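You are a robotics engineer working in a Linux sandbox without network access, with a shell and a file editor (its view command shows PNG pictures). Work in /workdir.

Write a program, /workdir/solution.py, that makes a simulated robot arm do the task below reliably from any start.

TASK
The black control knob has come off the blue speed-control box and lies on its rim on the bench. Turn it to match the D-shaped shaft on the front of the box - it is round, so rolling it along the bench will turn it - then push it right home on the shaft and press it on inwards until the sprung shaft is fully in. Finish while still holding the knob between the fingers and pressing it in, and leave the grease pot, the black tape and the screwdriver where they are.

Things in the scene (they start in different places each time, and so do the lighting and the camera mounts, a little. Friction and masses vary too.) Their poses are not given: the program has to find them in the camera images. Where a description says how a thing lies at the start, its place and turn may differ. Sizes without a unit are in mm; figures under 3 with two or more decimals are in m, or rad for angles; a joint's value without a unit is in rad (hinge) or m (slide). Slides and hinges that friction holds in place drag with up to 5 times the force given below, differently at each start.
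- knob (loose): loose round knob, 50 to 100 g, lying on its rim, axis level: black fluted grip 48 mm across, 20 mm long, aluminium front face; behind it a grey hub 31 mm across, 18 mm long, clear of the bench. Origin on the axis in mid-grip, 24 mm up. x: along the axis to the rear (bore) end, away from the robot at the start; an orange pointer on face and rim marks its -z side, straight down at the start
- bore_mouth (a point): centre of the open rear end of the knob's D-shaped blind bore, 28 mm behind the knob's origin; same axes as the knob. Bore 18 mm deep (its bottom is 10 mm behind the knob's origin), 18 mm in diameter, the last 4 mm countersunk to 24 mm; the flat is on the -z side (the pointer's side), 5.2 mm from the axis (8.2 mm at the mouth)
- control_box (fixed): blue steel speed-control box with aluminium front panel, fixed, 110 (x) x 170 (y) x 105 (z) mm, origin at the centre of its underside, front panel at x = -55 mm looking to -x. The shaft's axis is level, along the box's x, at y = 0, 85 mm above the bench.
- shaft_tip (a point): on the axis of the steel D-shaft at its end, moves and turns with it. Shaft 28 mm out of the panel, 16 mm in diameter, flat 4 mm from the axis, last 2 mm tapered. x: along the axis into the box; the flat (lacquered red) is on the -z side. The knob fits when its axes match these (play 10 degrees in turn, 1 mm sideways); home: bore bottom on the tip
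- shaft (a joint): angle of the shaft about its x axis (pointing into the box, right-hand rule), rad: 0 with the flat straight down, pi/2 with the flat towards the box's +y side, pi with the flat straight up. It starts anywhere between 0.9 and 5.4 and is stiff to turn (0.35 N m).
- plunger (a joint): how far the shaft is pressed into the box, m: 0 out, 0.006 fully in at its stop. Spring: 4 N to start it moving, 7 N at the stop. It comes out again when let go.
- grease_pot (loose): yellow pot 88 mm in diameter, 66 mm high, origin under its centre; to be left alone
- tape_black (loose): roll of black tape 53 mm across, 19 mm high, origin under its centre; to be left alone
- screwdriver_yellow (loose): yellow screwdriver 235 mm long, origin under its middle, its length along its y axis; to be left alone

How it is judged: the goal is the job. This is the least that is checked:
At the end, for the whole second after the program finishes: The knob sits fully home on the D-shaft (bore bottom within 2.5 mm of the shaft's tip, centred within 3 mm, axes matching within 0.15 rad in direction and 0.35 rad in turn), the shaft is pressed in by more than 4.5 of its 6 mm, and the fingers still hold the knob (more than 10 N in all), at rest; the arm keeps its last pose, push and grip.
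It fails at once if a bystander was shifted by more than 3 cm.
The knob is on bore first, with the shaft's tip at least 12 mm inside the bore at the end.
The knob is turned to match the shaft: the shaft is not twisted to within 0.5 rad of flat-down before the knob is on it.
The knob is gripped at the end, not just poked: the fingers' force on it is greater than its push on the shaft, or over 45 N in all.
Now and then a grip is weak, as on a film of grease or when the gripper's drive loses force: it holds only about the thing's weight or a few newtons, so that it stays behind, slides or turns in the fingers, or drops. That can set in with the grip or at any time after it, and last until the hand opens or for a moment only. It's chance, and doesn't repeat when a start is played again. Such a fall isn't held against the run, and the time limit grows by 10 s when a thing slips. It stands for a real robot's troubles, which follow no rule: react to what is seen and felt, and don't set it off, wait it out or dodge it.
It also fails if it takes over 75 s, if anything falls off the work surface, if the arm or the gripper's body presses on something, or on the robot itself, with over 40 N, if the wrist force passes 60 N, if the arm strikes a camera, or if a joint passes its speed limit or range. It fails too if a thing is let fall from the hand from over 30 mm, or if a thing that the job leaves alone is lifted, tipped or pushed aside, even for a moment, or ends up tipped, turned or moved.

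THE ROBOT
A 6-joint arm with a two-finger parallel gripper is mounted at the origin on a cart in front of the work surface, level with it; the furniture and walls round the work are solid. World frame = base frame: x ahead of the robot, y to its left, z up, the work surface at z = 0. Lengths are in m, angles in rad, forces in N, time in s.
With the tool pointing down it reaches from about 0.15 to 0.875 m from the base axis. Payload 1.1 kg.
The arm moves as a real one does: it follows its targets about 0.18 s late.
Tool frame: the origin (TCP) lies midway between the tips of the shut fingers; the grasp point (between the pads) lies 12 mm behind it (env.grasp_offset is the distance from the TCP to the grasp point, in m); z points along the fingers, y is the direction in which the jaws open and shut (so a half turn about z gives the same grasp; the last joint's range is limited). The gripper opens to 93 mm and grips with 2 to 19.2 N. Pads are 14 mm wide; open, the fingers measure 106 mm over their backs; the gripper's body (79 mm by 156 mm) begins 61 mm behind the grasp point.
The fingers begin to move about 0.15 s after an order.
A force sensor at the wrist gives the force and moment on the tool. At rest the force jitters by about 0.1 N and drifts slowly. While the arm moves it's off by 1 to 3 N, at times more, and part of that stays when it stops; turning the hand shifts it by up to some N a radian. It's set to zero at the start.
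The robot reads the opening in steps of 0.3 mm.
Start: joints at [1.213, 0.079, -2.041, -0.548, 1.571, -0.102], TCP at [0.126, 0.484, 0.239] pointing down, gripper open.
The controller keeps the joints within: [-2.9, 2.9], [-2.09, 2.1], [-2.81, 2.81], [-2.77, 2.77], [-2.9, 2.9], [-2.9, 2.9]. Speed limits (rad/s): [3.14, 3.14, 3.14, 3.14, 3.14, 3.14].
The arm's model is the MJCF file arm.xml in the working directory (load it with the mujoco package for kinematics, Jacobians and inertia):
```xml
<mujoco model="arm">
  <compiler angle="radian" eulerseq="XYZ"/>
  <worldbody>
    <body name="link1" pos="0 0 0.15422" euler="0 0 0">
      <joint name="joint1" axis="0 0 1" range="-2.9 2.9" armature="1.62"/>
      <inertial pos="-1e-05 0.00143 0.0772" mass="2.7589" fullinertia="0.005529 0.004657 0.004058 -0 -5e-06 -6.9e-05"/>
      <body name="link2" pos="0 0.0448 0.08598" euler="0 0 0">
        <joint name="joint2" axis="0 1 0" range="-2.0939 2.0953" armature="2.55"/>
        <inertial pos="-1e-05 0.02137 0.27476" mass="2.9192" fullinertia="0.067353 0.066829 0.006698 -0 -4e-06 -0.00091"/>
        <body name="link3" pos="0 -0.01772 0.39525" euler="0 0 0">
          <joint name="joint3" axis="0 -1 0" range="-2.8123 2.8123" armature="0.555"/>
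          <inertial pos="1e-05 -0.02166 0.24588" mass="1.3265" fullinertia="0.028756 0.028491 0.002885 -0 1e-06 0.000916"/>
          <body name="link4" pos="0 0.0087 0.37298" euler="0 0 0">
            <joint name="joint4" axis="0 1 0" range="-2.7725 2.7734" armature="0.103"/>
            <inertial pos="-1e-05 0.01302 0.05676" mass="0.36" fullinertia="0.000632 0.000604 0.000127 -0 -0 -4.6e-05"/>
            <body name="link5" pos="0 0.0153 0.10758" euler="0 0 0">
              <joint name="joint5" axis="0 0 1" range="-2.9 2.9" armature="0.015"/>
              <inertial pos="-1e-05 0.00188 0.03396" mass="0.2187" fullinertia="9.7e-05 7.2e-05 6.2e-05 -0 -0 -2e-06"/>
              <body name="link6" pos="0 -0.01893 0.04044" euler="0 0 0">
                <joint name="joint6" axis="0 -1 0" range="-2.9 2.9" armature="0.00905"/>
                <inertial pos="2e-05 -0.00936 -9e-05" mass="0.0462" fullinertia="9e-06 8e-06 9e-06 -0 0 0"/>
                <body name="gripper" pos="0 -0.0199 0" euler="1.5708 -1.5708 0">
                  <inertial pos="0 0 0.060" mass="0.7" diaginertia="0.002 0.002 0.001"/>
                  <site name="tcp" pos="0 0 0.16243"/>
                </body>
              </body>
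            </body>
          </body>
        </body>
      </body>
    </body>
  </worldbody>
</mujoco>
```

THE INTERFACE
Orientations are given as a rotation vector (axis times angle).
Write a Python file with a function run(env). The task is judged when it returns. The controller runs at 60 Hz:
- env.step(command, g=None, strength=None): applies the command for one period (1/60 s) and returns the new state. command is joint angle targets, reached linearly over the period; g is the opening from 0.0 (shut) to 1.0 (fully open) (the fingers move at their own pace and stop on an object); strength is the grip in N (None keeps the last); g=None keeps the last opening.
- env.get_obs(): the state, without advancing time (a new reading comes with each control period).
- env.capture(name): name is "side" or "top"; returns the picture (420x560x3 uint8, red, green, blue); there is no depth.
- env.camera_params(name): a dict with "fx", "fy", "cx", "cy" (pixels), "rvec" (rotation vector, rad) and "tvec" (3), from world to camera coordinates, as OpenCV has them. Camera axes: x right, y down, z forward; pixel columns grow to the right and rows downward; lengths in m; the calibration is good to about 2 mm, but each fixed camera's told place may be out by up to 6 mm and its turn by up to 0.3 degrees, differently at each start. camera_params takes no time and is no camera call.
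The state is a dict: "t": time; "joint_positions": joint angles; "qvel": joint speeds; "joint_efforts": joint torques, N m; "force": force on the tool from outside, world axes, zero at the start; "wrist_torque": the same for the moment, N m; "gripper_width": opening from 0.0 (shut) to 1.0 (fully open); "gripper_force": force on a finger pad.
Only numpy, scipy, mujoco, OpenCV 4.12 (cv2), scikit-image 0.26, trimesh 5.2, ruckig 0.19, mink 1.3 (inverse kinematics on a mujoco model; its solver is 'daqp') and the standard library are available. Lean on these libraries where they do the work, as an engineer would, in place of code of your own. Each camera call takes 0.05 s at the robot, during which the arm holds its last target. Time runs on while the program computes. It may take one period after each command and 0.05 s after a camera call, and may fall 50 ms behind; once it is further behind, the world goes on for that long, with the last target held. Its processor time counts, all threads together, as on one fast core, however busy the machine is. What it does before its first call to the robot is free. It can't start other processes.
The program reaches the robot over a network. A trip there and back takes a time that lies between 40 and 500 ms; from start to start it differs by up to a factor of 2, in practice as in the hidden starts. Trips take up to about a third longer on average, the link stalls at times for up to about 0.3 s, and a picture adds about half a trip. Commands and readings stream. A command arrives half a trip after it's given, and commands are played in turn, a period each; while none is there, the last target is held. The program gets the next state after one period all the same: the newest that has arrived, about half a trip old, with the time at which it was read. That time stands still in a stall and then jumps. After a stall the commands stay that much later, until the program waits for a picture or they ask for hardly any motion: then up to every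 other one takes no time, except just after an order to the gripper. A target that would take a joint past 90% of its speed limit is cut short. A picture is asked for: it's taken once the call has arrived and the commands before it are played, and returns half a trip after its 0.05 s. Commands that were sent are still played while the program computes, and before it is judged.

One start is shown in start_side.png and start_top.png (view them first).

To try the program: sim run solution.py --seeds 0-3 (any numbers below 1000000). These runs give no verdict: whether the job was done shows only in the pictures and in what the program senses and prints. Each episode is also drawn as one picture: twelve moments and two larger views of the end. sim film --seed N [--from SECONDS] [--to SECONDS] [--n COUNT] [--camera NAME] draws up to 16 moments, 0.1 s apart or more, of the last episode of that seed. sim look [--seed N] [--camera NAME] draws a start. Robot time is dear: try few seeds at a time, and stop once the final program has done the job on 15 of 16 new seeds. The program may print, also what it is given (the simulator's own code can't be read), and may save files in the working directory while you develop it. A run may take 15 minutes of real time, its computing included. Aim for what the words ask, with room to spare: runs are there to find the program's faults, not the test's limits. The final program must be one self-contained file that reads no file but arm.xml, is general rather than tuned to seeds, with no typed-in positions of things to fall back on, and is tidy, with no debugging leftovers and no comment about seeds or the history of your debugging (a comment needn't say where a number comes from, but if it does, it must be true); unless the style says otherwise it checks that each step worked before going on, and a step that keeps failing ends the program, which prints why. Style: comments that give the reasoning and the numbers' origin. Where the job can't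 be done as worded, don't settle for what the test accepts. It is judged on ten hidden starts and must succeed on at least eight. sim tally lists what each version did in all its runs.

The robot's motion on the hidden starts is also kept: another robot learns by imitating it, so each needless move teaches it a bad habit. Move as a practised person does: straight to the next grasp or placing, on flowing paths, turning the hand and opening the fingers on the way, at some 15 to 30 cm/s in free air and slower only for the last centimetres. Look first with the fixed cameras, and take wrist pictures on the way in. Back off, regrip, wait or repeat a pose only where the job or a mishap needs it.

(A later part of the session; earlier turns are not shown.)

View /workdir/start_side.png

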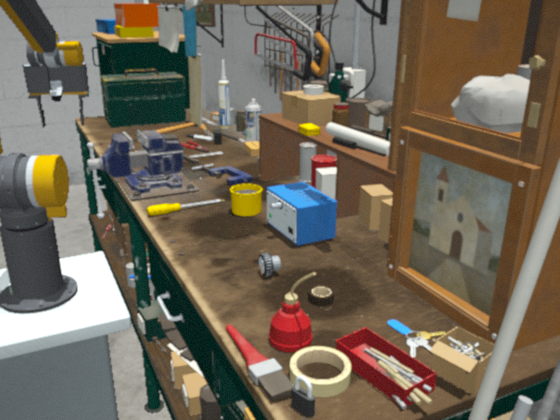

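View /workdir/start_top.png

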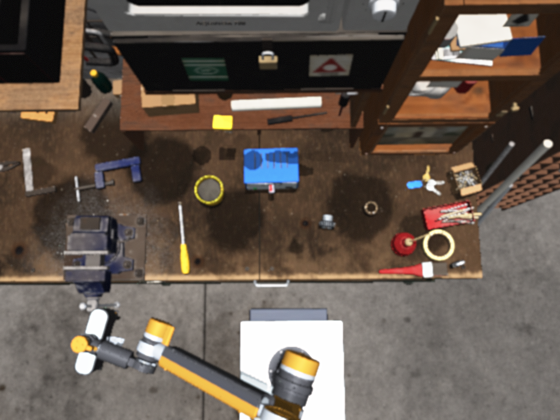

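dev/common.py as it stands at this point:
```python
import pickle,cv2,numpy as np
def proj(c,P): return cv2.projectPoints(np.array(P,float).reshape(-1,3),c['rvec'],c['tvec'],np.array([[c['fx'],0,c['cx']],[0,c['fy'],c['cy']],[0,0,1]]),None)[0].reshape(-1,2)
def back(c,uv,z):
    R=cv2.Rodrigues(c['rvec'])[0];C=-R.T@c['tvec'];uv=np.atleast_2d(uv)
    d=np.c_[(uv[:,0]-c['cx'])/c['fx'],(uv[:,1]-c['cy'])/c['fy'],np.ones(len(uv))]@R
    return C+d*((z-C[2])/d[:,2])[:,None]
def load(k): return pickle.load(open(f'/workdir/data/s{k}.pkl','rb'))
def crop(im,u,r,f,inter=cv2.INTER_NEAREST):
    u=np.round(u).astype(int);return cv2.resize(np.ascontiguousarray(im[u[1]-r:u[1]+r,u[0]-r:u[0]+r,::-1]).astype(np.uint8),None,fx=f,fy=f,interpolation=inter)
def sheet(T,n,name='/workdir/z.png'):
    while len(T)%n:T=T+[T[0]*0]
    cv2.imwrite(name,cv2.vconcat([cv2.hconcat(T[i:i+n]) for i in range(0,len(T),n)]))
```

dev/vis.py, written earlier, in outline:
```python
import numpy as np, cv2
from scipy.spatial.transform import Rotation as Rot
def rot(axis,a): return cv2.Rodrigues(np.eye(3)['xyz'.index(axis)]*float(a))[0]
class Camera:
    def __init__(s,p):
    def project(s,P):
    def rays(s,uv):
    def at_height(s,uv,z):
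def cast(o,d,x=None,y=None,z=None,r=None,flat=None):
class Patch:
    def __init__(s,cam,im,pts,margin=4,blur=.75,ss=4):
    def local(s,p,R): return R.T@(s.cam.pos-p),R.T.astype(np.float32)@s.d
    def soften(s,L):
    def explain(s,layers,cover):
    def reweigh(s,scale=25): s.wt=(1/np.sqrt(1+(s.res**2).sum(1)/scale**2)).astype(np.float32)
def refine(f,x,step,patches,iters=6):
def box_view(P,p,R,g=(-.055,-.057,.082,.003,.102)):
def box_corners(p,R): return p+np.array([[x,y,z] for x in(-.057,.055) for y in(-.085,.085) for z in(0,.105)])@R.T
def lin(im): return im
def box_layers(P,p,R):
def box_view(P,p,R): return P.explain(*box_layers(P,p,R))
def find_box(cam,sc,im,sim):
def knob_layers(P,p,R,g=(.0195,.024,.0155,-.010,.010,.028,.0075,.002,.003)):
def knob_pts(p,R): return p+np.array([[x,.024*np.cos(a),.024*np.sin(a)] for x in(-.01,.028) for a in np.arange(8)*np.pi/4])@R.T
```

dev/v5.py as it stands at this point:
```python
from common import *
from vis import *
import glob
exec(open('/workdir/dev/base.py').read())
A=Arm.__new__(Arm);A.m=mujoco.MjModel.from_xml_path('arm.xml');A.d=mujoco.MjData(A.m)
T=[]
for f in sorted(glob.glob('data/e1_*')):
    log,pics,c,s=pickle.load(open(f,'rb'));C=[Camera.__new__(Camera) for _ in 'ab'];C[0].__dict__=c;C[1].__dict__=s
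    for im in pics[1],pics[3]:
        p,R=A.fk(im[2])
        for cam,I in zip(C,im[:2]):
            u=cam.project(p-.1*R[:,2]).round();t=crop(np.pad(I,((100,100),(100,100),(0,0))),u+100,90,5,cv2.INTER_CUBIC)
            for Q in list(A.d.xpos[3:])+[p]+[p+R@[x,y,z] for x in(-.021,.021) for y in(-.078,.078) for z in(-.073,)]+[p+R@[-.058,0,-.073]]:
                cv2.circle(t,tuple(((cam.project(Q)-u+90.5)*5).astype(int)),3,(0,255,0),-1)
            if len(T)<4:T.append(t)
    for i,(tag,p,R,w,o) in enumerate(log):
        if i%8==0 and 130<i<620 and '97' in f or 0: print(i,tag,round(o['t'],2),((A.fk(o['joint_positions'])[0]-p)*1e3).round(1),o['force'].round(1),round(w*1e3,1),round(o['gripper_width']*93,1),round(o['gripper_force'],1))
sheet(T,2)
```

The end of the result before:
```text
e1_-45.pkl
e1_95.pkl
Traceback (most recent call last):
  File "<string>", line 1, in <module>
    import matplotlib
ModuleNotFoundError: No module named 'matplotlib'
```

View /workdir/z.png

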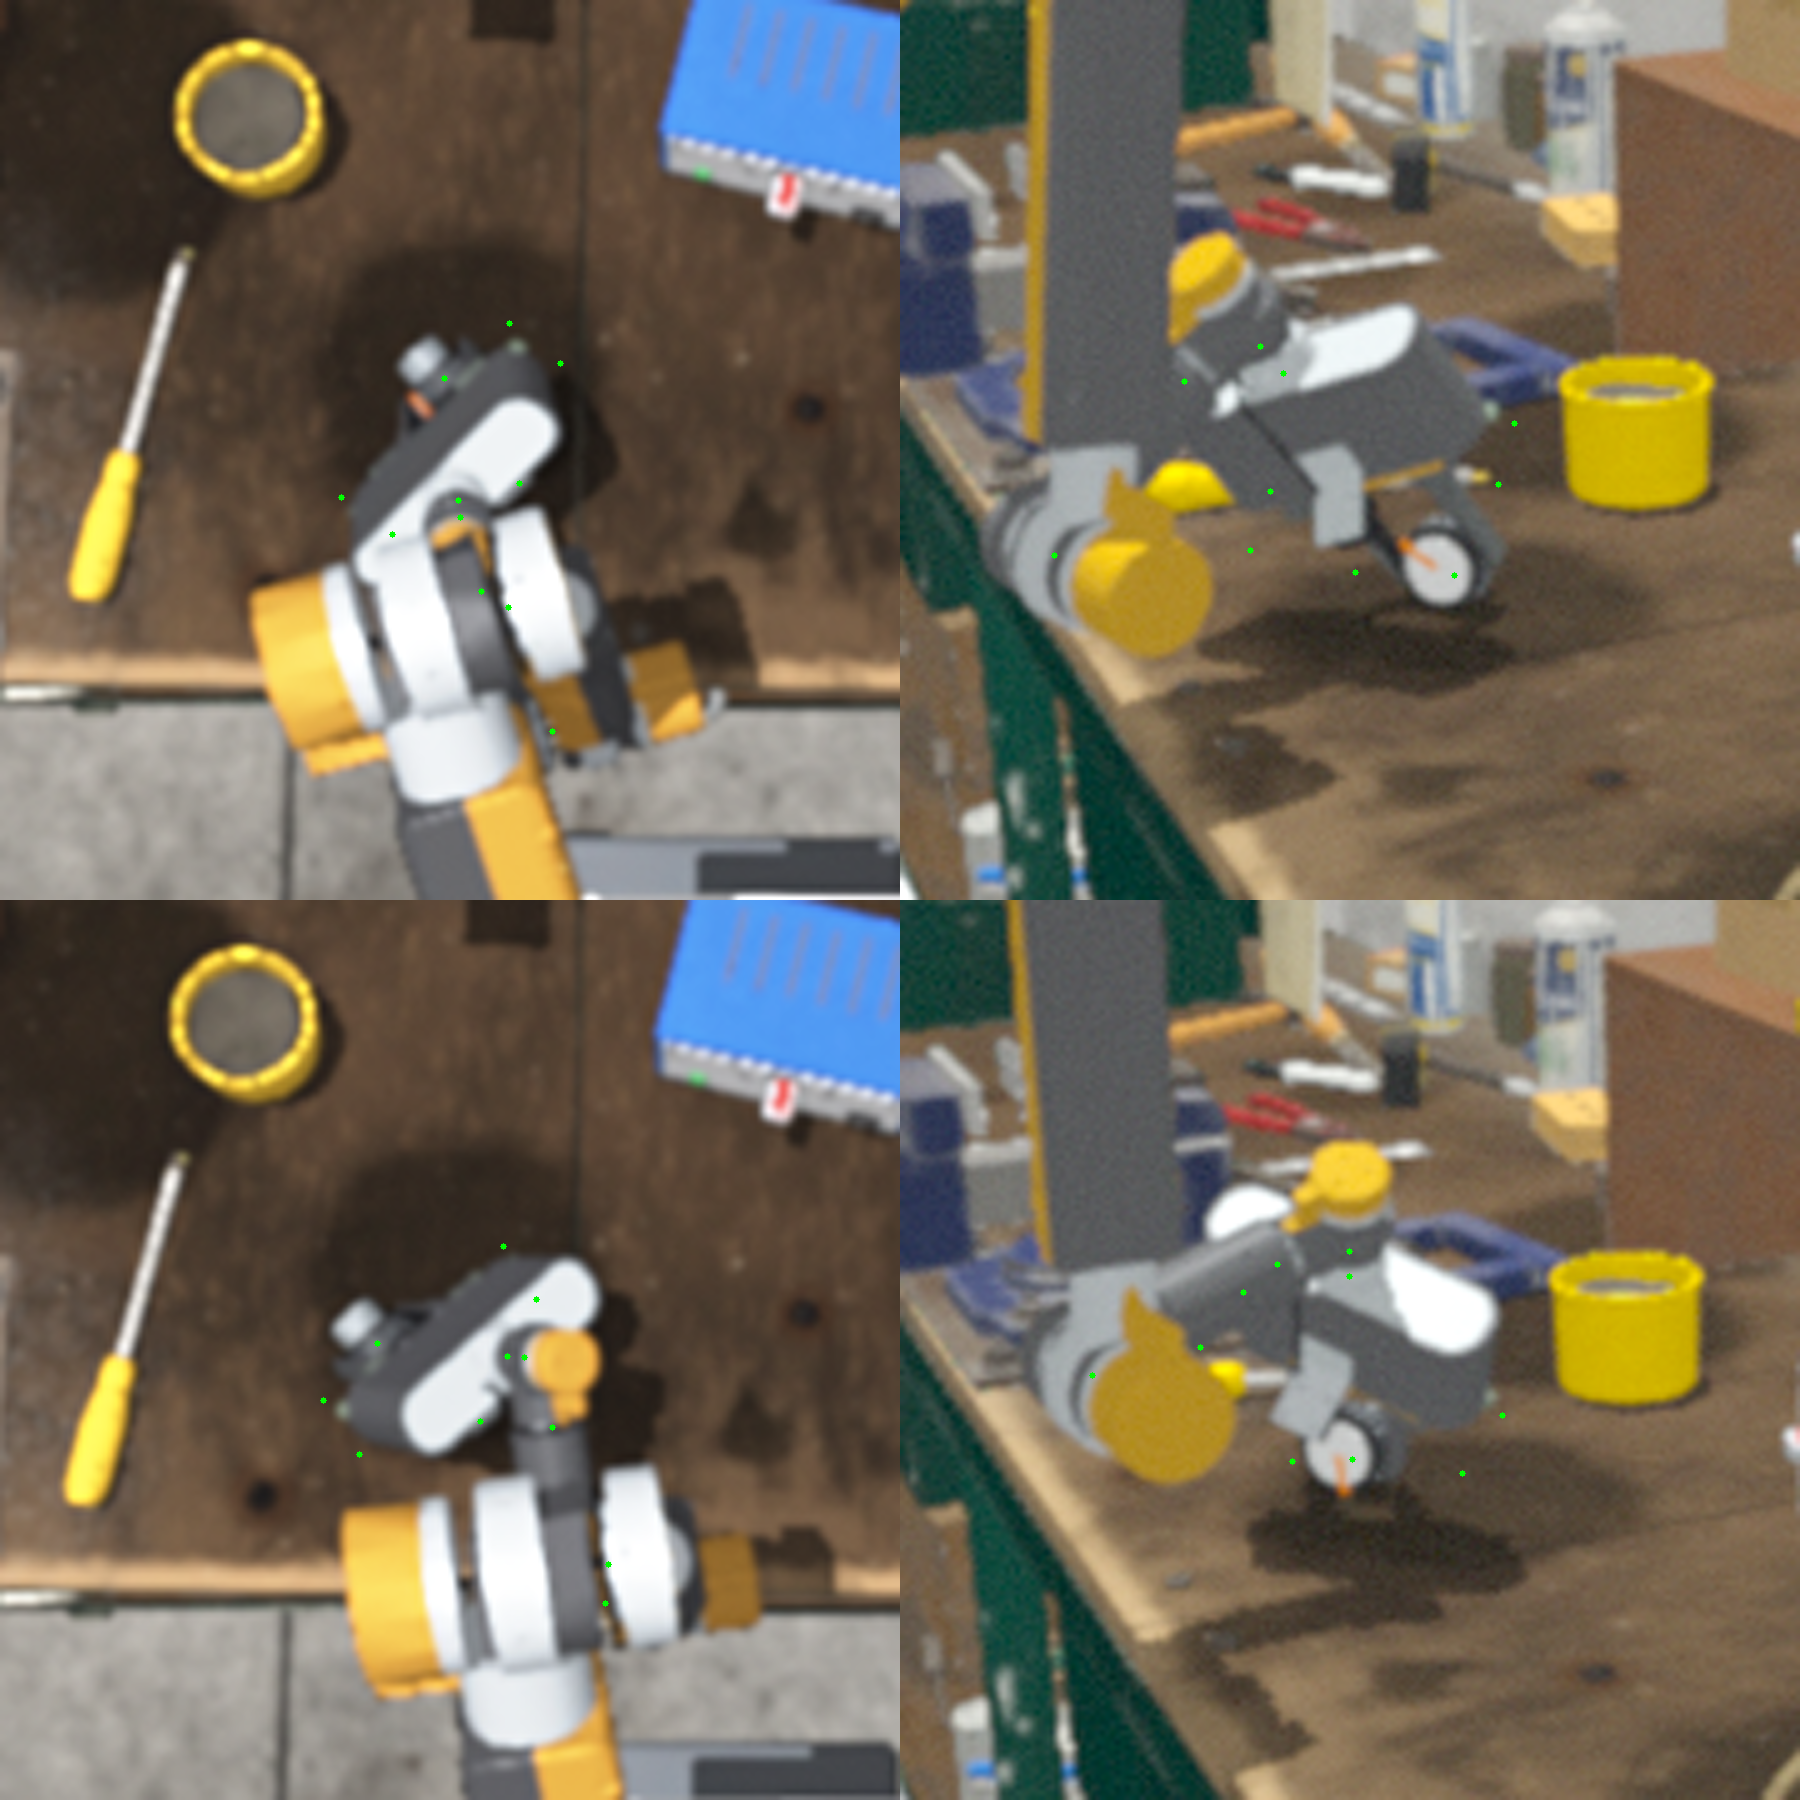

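```bash
cd /workdir; cat > dev/v6.py <<'E'
from common import *
from vis import *
exec(open('/workdir/dev/base.py').read())
A=Arm.__new__(Arm);A.m=mujoco.MjModel.from_xml_path('arm.xml');A.d=mujoco.MjData(A.m)
log,pics,c,s=pickle.load(open('data/e1_95.pkl','rb'))
for i,(tag,p,R,w,o) in enumerate(log):
    if i%8==0 and 0<i<880: print(i,tag,round(o['t'],2),(p*1e3).round(1),((A.fk(o['joint_positions'])[0]-p)*1e3).round(1),o['force'].round(1),o['wrist_torque'].round(2),round(w*1e3,1),round(o['gripper_width']*93,1),round(o['gripper_force'],1),A.d.xpos[4].round(3))
E
python dev/v6.py
```

```text
8 go 0.81 [128.1 480.9 237.5] [-1.6  2.7  0.6] [0.  0.  0.1] [-0. -0. -0.] 93.0 92.9 0.0 [0.089 0.34  0.44 ]
16 go 0.93 [136.5 467.3 234.3] [-10.1  16.3   3.9] [-0.1  0.1  0. ] [ 0.01 -0.   -0.  ] 92.8 92.9 0.0 [0.089 0.34  0.44 ]
24 go 1.07 [155.3 436.9 227. ] [-27.7  45.3  10.8] [-0.4  0.8  0.3] [0.03 0.01 0.  ] 92.3 92.9 0.0 [0.09  0.338 0.439]
32 go 1.2 [185.4 388.8 215.1] [-52.   83.6  20. ] [-0.4  0.8 -0.2] [0.04 0.03 0.  ] 91.6 92.9 0.0 [0.093 0.329 0.436]
40 go 1.34 [224.9 326.4 199. ] [-75.4 120.9  30.2] [0.2 0.8 0.8] [ 0.03  0.03 -0.  ] 90.5 92.6 0.0 [0.1   0.304 0.428]
48 go 1.47 [270.3 256.2 179.7] [-97.2 155.3  41. ] [ 0.1  1.9 -0.9] [0.03 0.04 0.  ] 89.2 92.0 0.0 [0.111 0.269 0.417]
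56 go 1.61 [317.1 186.2 158.5] [-105.6  168.    47.9] [-1.1  2.9 -1.4] [-0.01  0.    0.  ] 87.5 91.1 0.0 [0.126 0.217 0.397]
64 go 1.74 [361.1 123.6 136.8] [-111.5  173.    54.3] [-1.7  1.  -0.8] [-0.01  0.04  0.  ] 85.7 90.2 0.0 [0.139 0.17  0.377]
72 go 1.88 [399.1  73.4 115.9] [-105.3  159.4   57.4] [-0.1  1.2  2.2] [-0.06  0.04  0.01] 83.8 89.0 0.0 [0.155 0.124 0.352]
80 go 2.0 [429.6  37.6  96.6] [-93.7 134.3  57.8] [-0.1  0.1 -0.9] [-0.09  0.04 -0.01] 81.7 87.2 0.0 [0.175 0.086 0.327]
88 go 2.14 [452.7  15.3  79.3] [-74.7  95.1  52.3] [-0.   1.7 -0.8] [-0.13  0.07  0.  ] 79.8 85.4 0.0 [0.199 0.048 0.298]
96 go 2.27 [469.4   3.5  64.2] [-57.9  61.1  47. ] [ 1.3 -0.1  0.9] [-0.14  0.09 -0.01] 77.9 83.3 0.0 [0.22  0.018 0.27 ]
104 go 2.4 [481.3  -1.1  51.5] [-44.4  35.1  42.2] [-0.  -1.4  1. ] [-0.15  0.12 -0.01] 76.2 81.5 0.0 [ 0.236 -0.003  0.243]
112 go 2.53 [489.7  -1.8  41.1] [-32.   15.4  35.8] [-0.9  0.6 -0.1] [-0.15  0.16 -0.02] 74.8 79.4 0.0 [ 0.247 -0.018  0.215]
120 go 2.67 [495.5  -1.   33.1] [-22.    3.6  28.3] [-0.1 -0.3  0.5] [-0.14  0.19 -0.01] 73.6 77.6 0.0 [ 0.254 -0.026  0.187]
128 go 2.81 [4.995e+02 1.000e-01 2.740e+01] [-15.4  -1.3  21.9] [-0.9  0.   0.5] [-0.11  0.21 -0.  ] 72.8 76.1 0.0 [ 0.259 -0.028  0.163]
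136 go 2.94 [502.    0.9  23.8] [-10.4  -3.4  15.8] [-1.5 -0.2  0. ] [-0.12  0.24  0.  ] 72.3 74.6 0.0 [ 0.261 -0.028  0.144]
144 go 3.07 [503.1   1.2  22.1] [-6.7 -3.2 10.5] [-1.4  0.1 -0.5] [-0.11  0.25  0.  ] 72.1 73.6 0.0 [ 0.263 -0.027  0.13 ]
152 go 3.19 [503.4   1.3  21.6] [-3.7 -2.4  6.1] [-0.7  0.  -1. ] [-0.1   0.25 -0.01] 72.0 72.7 0.0 [ 0.264 -0.025  0.12 ]
160 roll 3.34 [503.5   1.4  21.6] [-1.4 -1.7  2.6] [-1.4  0.3 -0.8] [-0.1   0.26 -0.01] 72.0 72.1 0.0 [ 0.265 -0.024  0.113]
168 roll 3.46 [503.8   2.8  21.5] [-0.8 -2.4  1.3] [-1.   0.1 -0.1] [-0.1   0.26 -0.01] 71.5 72.1 0.0 [ 0.266 -0.023  0.11 ]
176 roll 3.61 [504.6   6.6  21.3] [-1.2 -5.6  0.9] [-0.8  0.5 -0.7] [-0.1   0.28 -0.  ] 70.1 72.1 0.0 [ 0.266 -0.023  0.109]
184 roll 3.73 [506.   12.8  20.9] [ -2.3 -11.1   1. ] [-0.9  0.3 -0.7] [-0.1   0.27 -0.  ] 67.9 71.8 0.0 [ 0.266 -0.022  0.108]
192 roll 3.87 [507.8  20.9  20.4] [ -3.6 -16.9   1.2] [-1.2  0.2 -0.8] [-0.09  0.27 -0.01] 65.0 71.2 0.0 [ 0.267 -0.021  0.108]
200 roll 4.01 [509.7  29.9  19.8] [ -4.5 -20.7   1.4] [-1.3  0.4 -0.9] [-0.11  0.27 -0.01] 61.8 69.7 0.0 [ 0.268 -0.017  0.107]
208 roll 4.14 [511.6  38.3  19.3] [ -4.8 -22.2   1.4] [-0.8  0.5 -0.2] [-0.11  0.27 -0.01] 58.8 67.3 0.0 [ 0.27  -0.013  0.106]
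216 roll 4.26 [513.1  45.1  18.9] [ -4.8 -21.7   1.3] [-0.9 -0.4 -0.3] [-0.1   0.26 -0.01] 56.3 64.6 0.0 [ 0.271 -0.008  0.105]
224 roll 4.41 [514.1  49.5  18.6] [ -3.6 -16.4   1. ] [-1.2  0.3  0.2] [-0.1   0.26 -0.  ] 54.8 61.0 0.0 [ 0.274 -0.002  0.104]
232 roll 4.53 [514.5  51.4  18.5] [ -2.5 -11.    0.7] [-0.7  0.4 -0.4] [-0.09  0.27 -0.01] 54.1 58.3 0.0 [0.276 0.003 0.103]
240 close 4.67 [514.6  51.7  18.5] [-1.2 -5.4  0.4] [-0.8  0.  -0.7] [-0.09  0.27  0.01] 54.0 56.2 0.0 [0.277 0.007 0.102]
248 close 4.81 [514.   49.2  17.6] [0.1 0.7 1.1] [-0.9  0.4 -0.3] [-0.1   0.26  0.  ] 54.0 54.7 0.0 [0.278 0.01  0.101]
256 close 4.94 [514.   48.9  17.5] [0.5 2.2 1.1] [-0.7  0.2 -0.3] [-0.09  0.27 -0.  ] 30.0 54.1 0.0 [0.279 0.011 0.101]
264 close 5.07 [514.   48.9  17.5] [0.3 2.1 0.6] [-1.1  0.  -0.3] [-0.09  0.27  0.  ] 30.0 54.1 0.0 [0.279 0.01  0.101]
272 close 5.2 [514.   48.9  17.5] [0.2 0.9 0.1] [-1.   0.4 -0.3] [-0.11  0.26 -0.  ] 30.0 53.5 0.0 [0.278 0.01  0.1  ]
280 close 5.34 [514.   48.9  17.5] [0.3 0.6 0.3] [-1.   1.1  0.3] [0.05 0.2  0.07] 30.0 47.5 19.2 [0.278 0.009 0.1  ]
288 close 5.46 [514.   48.9  17.5] [0.3 0.4 0.3] [-1.   1.1  0.5] [0.07 0.19 0.08] 30.0 47.5 19.2 [0.278 0.009 0.1  ]
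296 open 6.13 [514.   48.9  17.5] [0.3 0.2 0.3] [-0.4  1.9  1.7] [ 0.22 -0.01  0.12] 54.0 47.5 19.2 [0.278 0.009 0.1  ]
304 open 6.27 [514.   48.9  17.5] [0.3 0.1 0.3] [-0.5  2.   1.9] [ 0.25 -0.08  0.12] 54.0 47.5 19.2 [0.278 0.009 0.1  ]
312 open 6.4 [514.   48.9  17.5] [ 0.2 -0.1  0.1] [-0.8  0.9  0.1] [-0.09  0.24 -0.  ] 54.0 48.7 0.0 [0.278 0.009 0.1  ]
320 open 6.53 [514.   48.9  17.5] [-0.4 -0.7 -0.5] [-0.9  0.3 -0.6] [-0.09  0.27 -0.  ] 54.0 53.8 0.0 [0.278 0.009 0.1  ]
328 open 6.66 [513.6  48.8  18. ] [-0.1 -0.6 -1.1] [-0.8  0.3 -0.5] [-0.1   0.27 -0.01] 54.0 54.1 0.0 [0.278 0.009 0.1  ]
336 open 6.8 [509.   47.4  24.5] [ 4.5  0.8 -7.6] [-0.8  0.4 -0.6] [-0.1   0.26 -0.  ] 54.0 54.1 0.0 [0.278 0.009 0.1  ]
344 open 6.93 [496.2  44.2  40.8] [ 16.6   3.8 -24.1] [-1.   0.4 -0.7] [-0.11  0.26 -0.  ] 54.0 54.1 0.0 [0.277 0.009 0.1  ]
352 open 7.06 [474.3  41.   63.4] [ 35.1   6.5 -43. ] [-0.6  0.1 -1.2] [-0.09  0.27 -0.01] 54.0 54.1 0.0 [0.274 0.008 0.104]
360 open 7.19 [444.9  39.9  85.7] [ 55.3   5.3 -52.1] [-0.9  0.6 -1.1] [-0.1   0.27 -0.  ] 54.0 54.1 0.0 [0.264 0.007 0.117]
368 open 7.33 [413.1  41.7 102.5] [ 68.    0.2 -47.9] [-1.  -0.1 -0.3] [-0.1   0.25 -0.  ] 54.0 54.1 0.0 [0.245 0.006 0.139]
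376 open 7.47 [385.9  45.1 112.2] [ 69.5  -5.1 -35.4] [-0.  -0.6  0.8] [-0.1   0.25 -0.02] 54.0 54.1 0.0 [0.219 0.006 0.161]
384 open 7.6 [369.2  47.9 116.4] [ 56.2  -7.2 -21.1] [-1.2  0.2 -0.5] [-0.1   0.26 -0.01] 54.0 54.1 0.0 [0.189 0.008 0.18 ]
392 open 7.72 [364.1  48.9 117.5] [ 36.8  -5.9 -11.3] [-1.   0.1  0.3] [-0.1   0.27  0.  ] 54.0 54.1 0.0 [0.164 0.011 0.191]
400 open 7.87 [364.   48.9 117.5] [13.8 -2.7 -4. ] [-1.7  0.4 -0.5] [-0.09  0.29  0.  ] 54.0 54.1 0.0 [0.141 0.014 0.198]
408 go 8.55 [364.   48.9 117.5] [ 0.1 -0.3  0. ] [-0.9  0.4 -0.2] [-0.09  0.27 -0.01] 54.0 54.1 0.0 [0.127 0.016 0.202]
416 go 8.7 [366.   50.  117.5] [-2.  -1.2 -0. ] [-1.1  0.3 -0.4] [-0.1   0.27  0.  ] 54.1 54.1 0.0 [0.127 0.016 0.202]
424 go 8.82 [375.9  54.7 117.4] [-11.9  -5.8   0. ] [-1.1  0.1 -0.3] [-0.1   0.26 -0.01] 54.8 54.1 0.0 [0.127 0.016 0.202]
432 go 8.97 [395.1  63.  116.2] [-30.5 -13.2   0.1] [-1.5 -0.2 -0.7] [-0.1   0.28 -0.  ] 56.1 54.1 0.0 [0.128 0.017 0.202]
440 go 9.09 [420.3  71.8 111.5] [-48.7 -19.1   4.3] [-1.6 -0.2 -0.8] [-0.1   0.28 -0.01] 58.1 54.4 0.0 [0.136 0.02  0.202]
448 go 9.23 [446.3  77.1 101.6] [-58.2 -17.7  12.9] [-0.9  0.   0.1] [-0.08  0.27 -0.01] 60.6 55.3 0.0 [0.154 0.026 0.203]
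456 go 9.36 [468.8  76.7  86.4] [-59.7  -9.8  25.1] [-1.5 -0.7 -0.1] [-0.04  0.25 -0.01] 63.4 56.8 0.0 [0.177 0.036 0.203]
464 go 9.5 [486.   71.4  67.9] [-50.    2.4  36.7] [-1.3  0.4 -0.6] [-0.01  0.23  0.  ] 66.1 59.2 0.0 [0.207 0.049 0.201]
472 go 9.63 [498.4  64.1  49.7] [-38.8  11.8  42.7] [-1.6  0.2 -0. ] [0.04 0.21 0.  ] 68.5 61.9 0.0 [0.233 0.062 0.194]
480 go 9.76 [506.8  57.4  35.2] [-29.1  16.   41.8] [-0.5  0.2  0.5] [0.08 0.21 0.01] 70.3 64.3 0.0 [0.253 0.072 0.182]
488 go 9.9 [511.7  53.   26. ] [-19.1  14.4  32.3] [-1.   0.1 -0.3] [0.11 0.21 0.01] 71.5 67.3 0.0 [0.271 0.08  0.165]
496 go 10.03 [513.7  51.1  22.1] [-11.3   9.9  20.7] [-0.4  0.1 -0.4] [0.15 0.2  0.  ] 71.9 69.1 0.0 [0.283 0.085 0.149]
504 roll 10.17 [514.   50.9  21.6] [-5.3  5.1  9.6] [-0.9  0.8  0.5] [0.16 0.2  0.  ] 72.0 70.9 0.0 [0.29  0.088 0.137]
512 roll 10.3 [513.5  48.4  21.4] [-1.4  4.4  3.4] [-0.1  0.  -0.2] [ 0.18  0.2  -0.  ] 71.1 71.5 0.0 [0.294 0.09  0.13 ]
520 roll 10.43 [511.5  38.7  20.8] [ 2.  12.7  1.8] [-0.8  0.4  0.4] [ 0.17  0.2  -0.  ] 67.6 71.8 0.0 [0.296 0.09  0.128]
528 roll 10.57 [508.4  23.7  19.9] [ 5.3 26.6  2.2] [-1.   0.9 -0.5] [0.2  0.21 0.01] 62.3 71.8 0.0 [0.296 0.09  0.127]
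536 roll 10.7 [505.5   9.5  19.1] [ 7.6 33.7  2.8] [-0.9  0.6  0.3] [0.19 0.2  0.01] 57.2 70.0 0.0 [0.295 0.085 0.125]
544 roll 10.83 [503.9   1.7  18.6] [ 6.2 28.4  2. ] [-1.6  1.5  0.2] [0.19 0.19 0.02] 54.4 65.5 0.1 [0.292 0.075 0.122]
552 close 10.95 [5.036e+02 4.000e-01 1.850e+01] [ 3.7 16.7  1. ] [-0.7  0.9  0.6] [ 0.17  0.2  -0.  ] 54.0 60.7 0.0 [0.289 0.067 0.12 ]
560 close 11.1 [504.1   2.9  17.6] [0.6 2.4 1. ] [-1.2  0.1  0. ] [ 0.16  0.21 -0.01] 54.0 55.9 0.0 [0.287 0.058 0.118]
568 close 11.22 [504.2   3.2  17.5] [-0.2 -1.5  1. ] [-1.1  0.1 -0.1] [ 0.17  0.2  -0.01] 30.0 54.4 0.0 [0.286 0.056 0.117]
576 close 11.37 [504.2   3.2  17.5] [-0.4 -1.8  0.7] [-0.7 -0.8  1.5] [-0.12  0.07 -0.08] 30.0 54.1 0.8 [0.286 0.056 0.116]
584 close 11.5 [504.2   3.2  17.5] [-0.3 -2.2  1.2] [-2.  -4.3  6.2] [-0.96 -0.09 -0.4 ] 30.0 49.3 2.9 [0.286 0.056 0.116]
592 close 11.63 [504.2   3.2  17.5] [ 0.1 -1.5  1.4] [-2.4 -2.5  5.7] [-0.72  0.02 -0.34] 30.0 47.5 19.2 [0.286 0.056 0.116]
600 close 11.75 [504.2   3.2  17.5] [ 0.1 -1.5  1.4] [-2.3 -2.4  5.6] [-0.71  0.03 -0.33] 30.0 47.5 19.2 [0.286 0.056 0.116]
608 open 12.43 [504.2   3.2  17.5] [ 0.1 -1.5  1.4] [-2.4 -2.8  5.5] [-0.71  0.03 -0.34] 54.0 47.5 19.2 [0.286 0.056 0.116]
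616 open 12.57 [504.2   3.2  17.5] [ 0.1 -1.5  1.4] [-2.3 -2.7  5.5] [-0.72  0.02 -0.34] 54.0 47.5 19.2 [0.286 0.056 0.116]
624 open 12.7 [504.2   3.2  17.5] [ 0.  -0.9  0.9] [-1.   0.4  1.3] [0.15 0.16 0.  ] 54.0 49.6 0.2 [0.286 0.056 0.116]
632 open 12.82 [504.2   3.2  17.5] [-0.4  0.2 -0.4] [-1.1  0.5  0. ] [ 0.18  0.19 -0.  ] 54.0 53.8 0.0 [0.286 0.057 0.116]
640 open 12.96 [503.9   3.4  18. ] [-0.1  0.1 -0.9] [-0.8  0.4  0.1] [0.18 0.2  0.  ] 54.0 54.1 0.0 [0.286 0.057 0.116]
648 open 13.1 [500.3   6.5  24.5] [ 3.8 -2.9 -7.4] [-0.9  0.2 -0. ] [ 0.17  0.19 -0.  ] 54.0 54.1 0.0 [0.286 0.057 0.116]
656 open 13.22 [489.6  13.3  40.8] [ 14.4  -9.5 -23.8] [-0.8  0.2 -0.1] [0.18 0.2  0.  ] 54.0 54.1 0.0 [0.286 0.057 0.116]
664 open 13.37 [469.8  20.2  63.4] [ 31.4 -14.6 -42.7] [-0.4  0.5 -0.2] [0.18 0.2  0.  ] 54.0 54.1 0.0 [0.284 0.058 0.12 ]
672 open 13.5 [441.3  22.7  85.7] [ 52.1 -11.8 -52.1] [-1.   0.4 -0.4] [0.19 0.19 0.01] 54.0 54.1 0.0 [0.276 0.062 0.134]
680 open 13.63 [408.2  18.8 102.5] [ 69.6  -1.2 -48.9] [-0.2  0.  -0.5] [0.19 0.19 0.01] 54.0 54.1 0.0 [0.26  0.066 0.155]
688 open 13.77 [378.7  11.4 112.2] [ 75.1  10.4 -36.2] [ 0.3  0.3 -0.1] [0.2  0.19 0.02] 54.0 54.1 0.0 [0.236 0.067 0.178]
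696 open 13.89 [360.1   5.3 116.4] [ 65.3  15.5 -22.7] [-0.7 -0.6 -0.1] [0.18 0.19 0.01] 54.0 54.1 0.0 [0.208 0.065 0.196]
704 open 14.03 [354.4   3.2 117.5] [ 38.9  12.1 -10.1] [-1.1  0.1  0.1] [ 0.17  0.21 -0.01] 54.0 54.1 0.0 [0.175 0.06  0.209]
712 open 14.17 [354.2   3.2 117.5] [16.3  6.  -3.7] [-0.7  0.3  1.5] [ 0.17  0.22 -0.01] 54.0 54.1 0.0 [0.152 0.055 0.215]
720 go 14.88 [354.2   3.2 117.5] [ 0.1  0.  -0. ] [-0.7  0.6 -0.2] [0.18 0.19 0.  ] 54.0 54.1 0.0 [0.136 0.052 0.218]
728 go 15.03 [356.2   3.6 117.6] [-2.  -0.5 -0.1] [-0.8  0.4 -0.2] [0.18 0.19 0.  ] 54.1 54.1 0.0 [0.136 0.052 0.218]
736 go 15.17 [365.7   5.8 117.6] [-11.4  -2.6  -0.1] [-1.   0.5 -0.1] [0.17 0.2  0.  ] 54.8 54.1 0.0 [0.136 0.052 0.218]
744 go 15.3 [384.2   9.7 116.6] [-29.2  -6.2   0.7] [-1.5  0.7 -0.5] [ 0.18  0.22 -0.01] 56.1 54.1 0.0 [0.137 0.052 0.218]
752 go 15.43 [408.8  14.1 112. ] [-46.8  -9.    5.2] [-1.6 -0.1  0.6] [ 0.18  0.22 -0.01] 58.1 54.4 0.0 [0.144 0.052 0.219]
760 go 15.53 [434.6  17.4 101.8] [-61.9 -10.   15.2] [-1.5  0.8 -0.1] [ 0.17  0.22 -0.  ] 60.6 55.0 0.0 [0.154 0.053 0.219]
768 go 15.7 [457.5  18.6  85.8] [-58.5  -6.1  29.3] [-1.2 -0.5 -0.8] [0.16 0.18 0.01] 63.4 56.8 0.0 [0.179 0.053 0.216]
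776 go 15.82 [475.8  17.9  66.3] [-58.1  -2.5  44.1] [-1.2  0.6 -0.5] [ 0.14  0.21 -0.01] 66.1 58.6 0.0 [0.197 0.052 0.212]
784 go 15.96 [489.4  16.1  47. ] [-49.5   1.7  52.9] [-1.   0.2  0.7] [0.12 0.2  0.01] 68.5 60.7 0.0 [0.218 0.05  0.202]
792 go 16.1 [498.8  14.4  31.5] [-36.5   4.1  51.2] [-1.7 -0.3 -0.6] [ 0.11  0.2  -0.  ] 70.3 63.4 0.0 [0.239 0.045 0.185]
800 go 16.23 [504.4  13.2  21.7] [-25.2   4.2  41.9] [-1.1  1.  -0.5] [0.09 0.21 0.01] 71.5 66.1 0.0 [0.254 0.039 0.166]
808 go 16.37 [506.7  12.7  17.6] [-15.    2.9  27.8] [-1.1  0.2 -0.4] [ 0.06  0.21 -0.  ] 71.9 68.5 0.0 [0.266 0.033 0.147]
816 roll 16.49 [507.   12.7  17.1] [-7.4  1.4 15. ] [-1.2  0.2 -0.5] [0.05 0.22 0.01] 72.0 70.3 0.0 [0.273 0.029 0.134]
824 roll 16.63 [507.1  13.2  17.1] [-2.5 -0.2  5.6] [-0.8  0.4 -0.6] [ 0.04  0.22 -0.  ] 71.8 71.5 0.0 [0.277 0.026 0.124]
832 roll 16.76 [507.6  15.6  17.1] [-1.3 -2.9  2. ] [-1.   0.2 -0.3] [ 0.04  0.23 -0.  ] 70.9 71.8 0.0 [0.279 0.024 0.12 ]
840 roll 16.88 [508.7  20.6  17.1] [-1.7 -7.8  0.9] [-0.9  0.2 -0.3] [0.04 0.23 0.  ] 69.1 71.8 0.0 [0.279 0.024 0.119]
848 roll 17.02 [510.3  27.9  17.1] [ -2.8 -14.6   0.6] [-1.1  0.1 -0.1] [ 0.05  0.23 -0.01] 66.5 71.8 0.0 [0.28  0.024 0.119]
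856 roll 17.17 [512.1  36.5  17.1] [ -3.9 -19.9   0.4] [-0.9  0.3 -0.1] [ 0.02  0.23 -0.01] 63.4 70.6 0.0 [0.281 0.027 0.118]
864 roll 17.29 [514.   45.2  17.1] [ -4.9 -23.2  -0.1] [-0.8 -0.4 -0.4] [ 0.02  0.23 -0.02] 60.2 69.1 0.1 [0.282 0.03  0.118]
872 roll 17.43 [515.6  52.9  17.1] [ -5.2 -23.2  -0.7] [-1.2 -0.2 -0.7] [ 0.01  0.23 -0.02] 57.5 66.4 0.0 [0.283 0.036 0.118]
```

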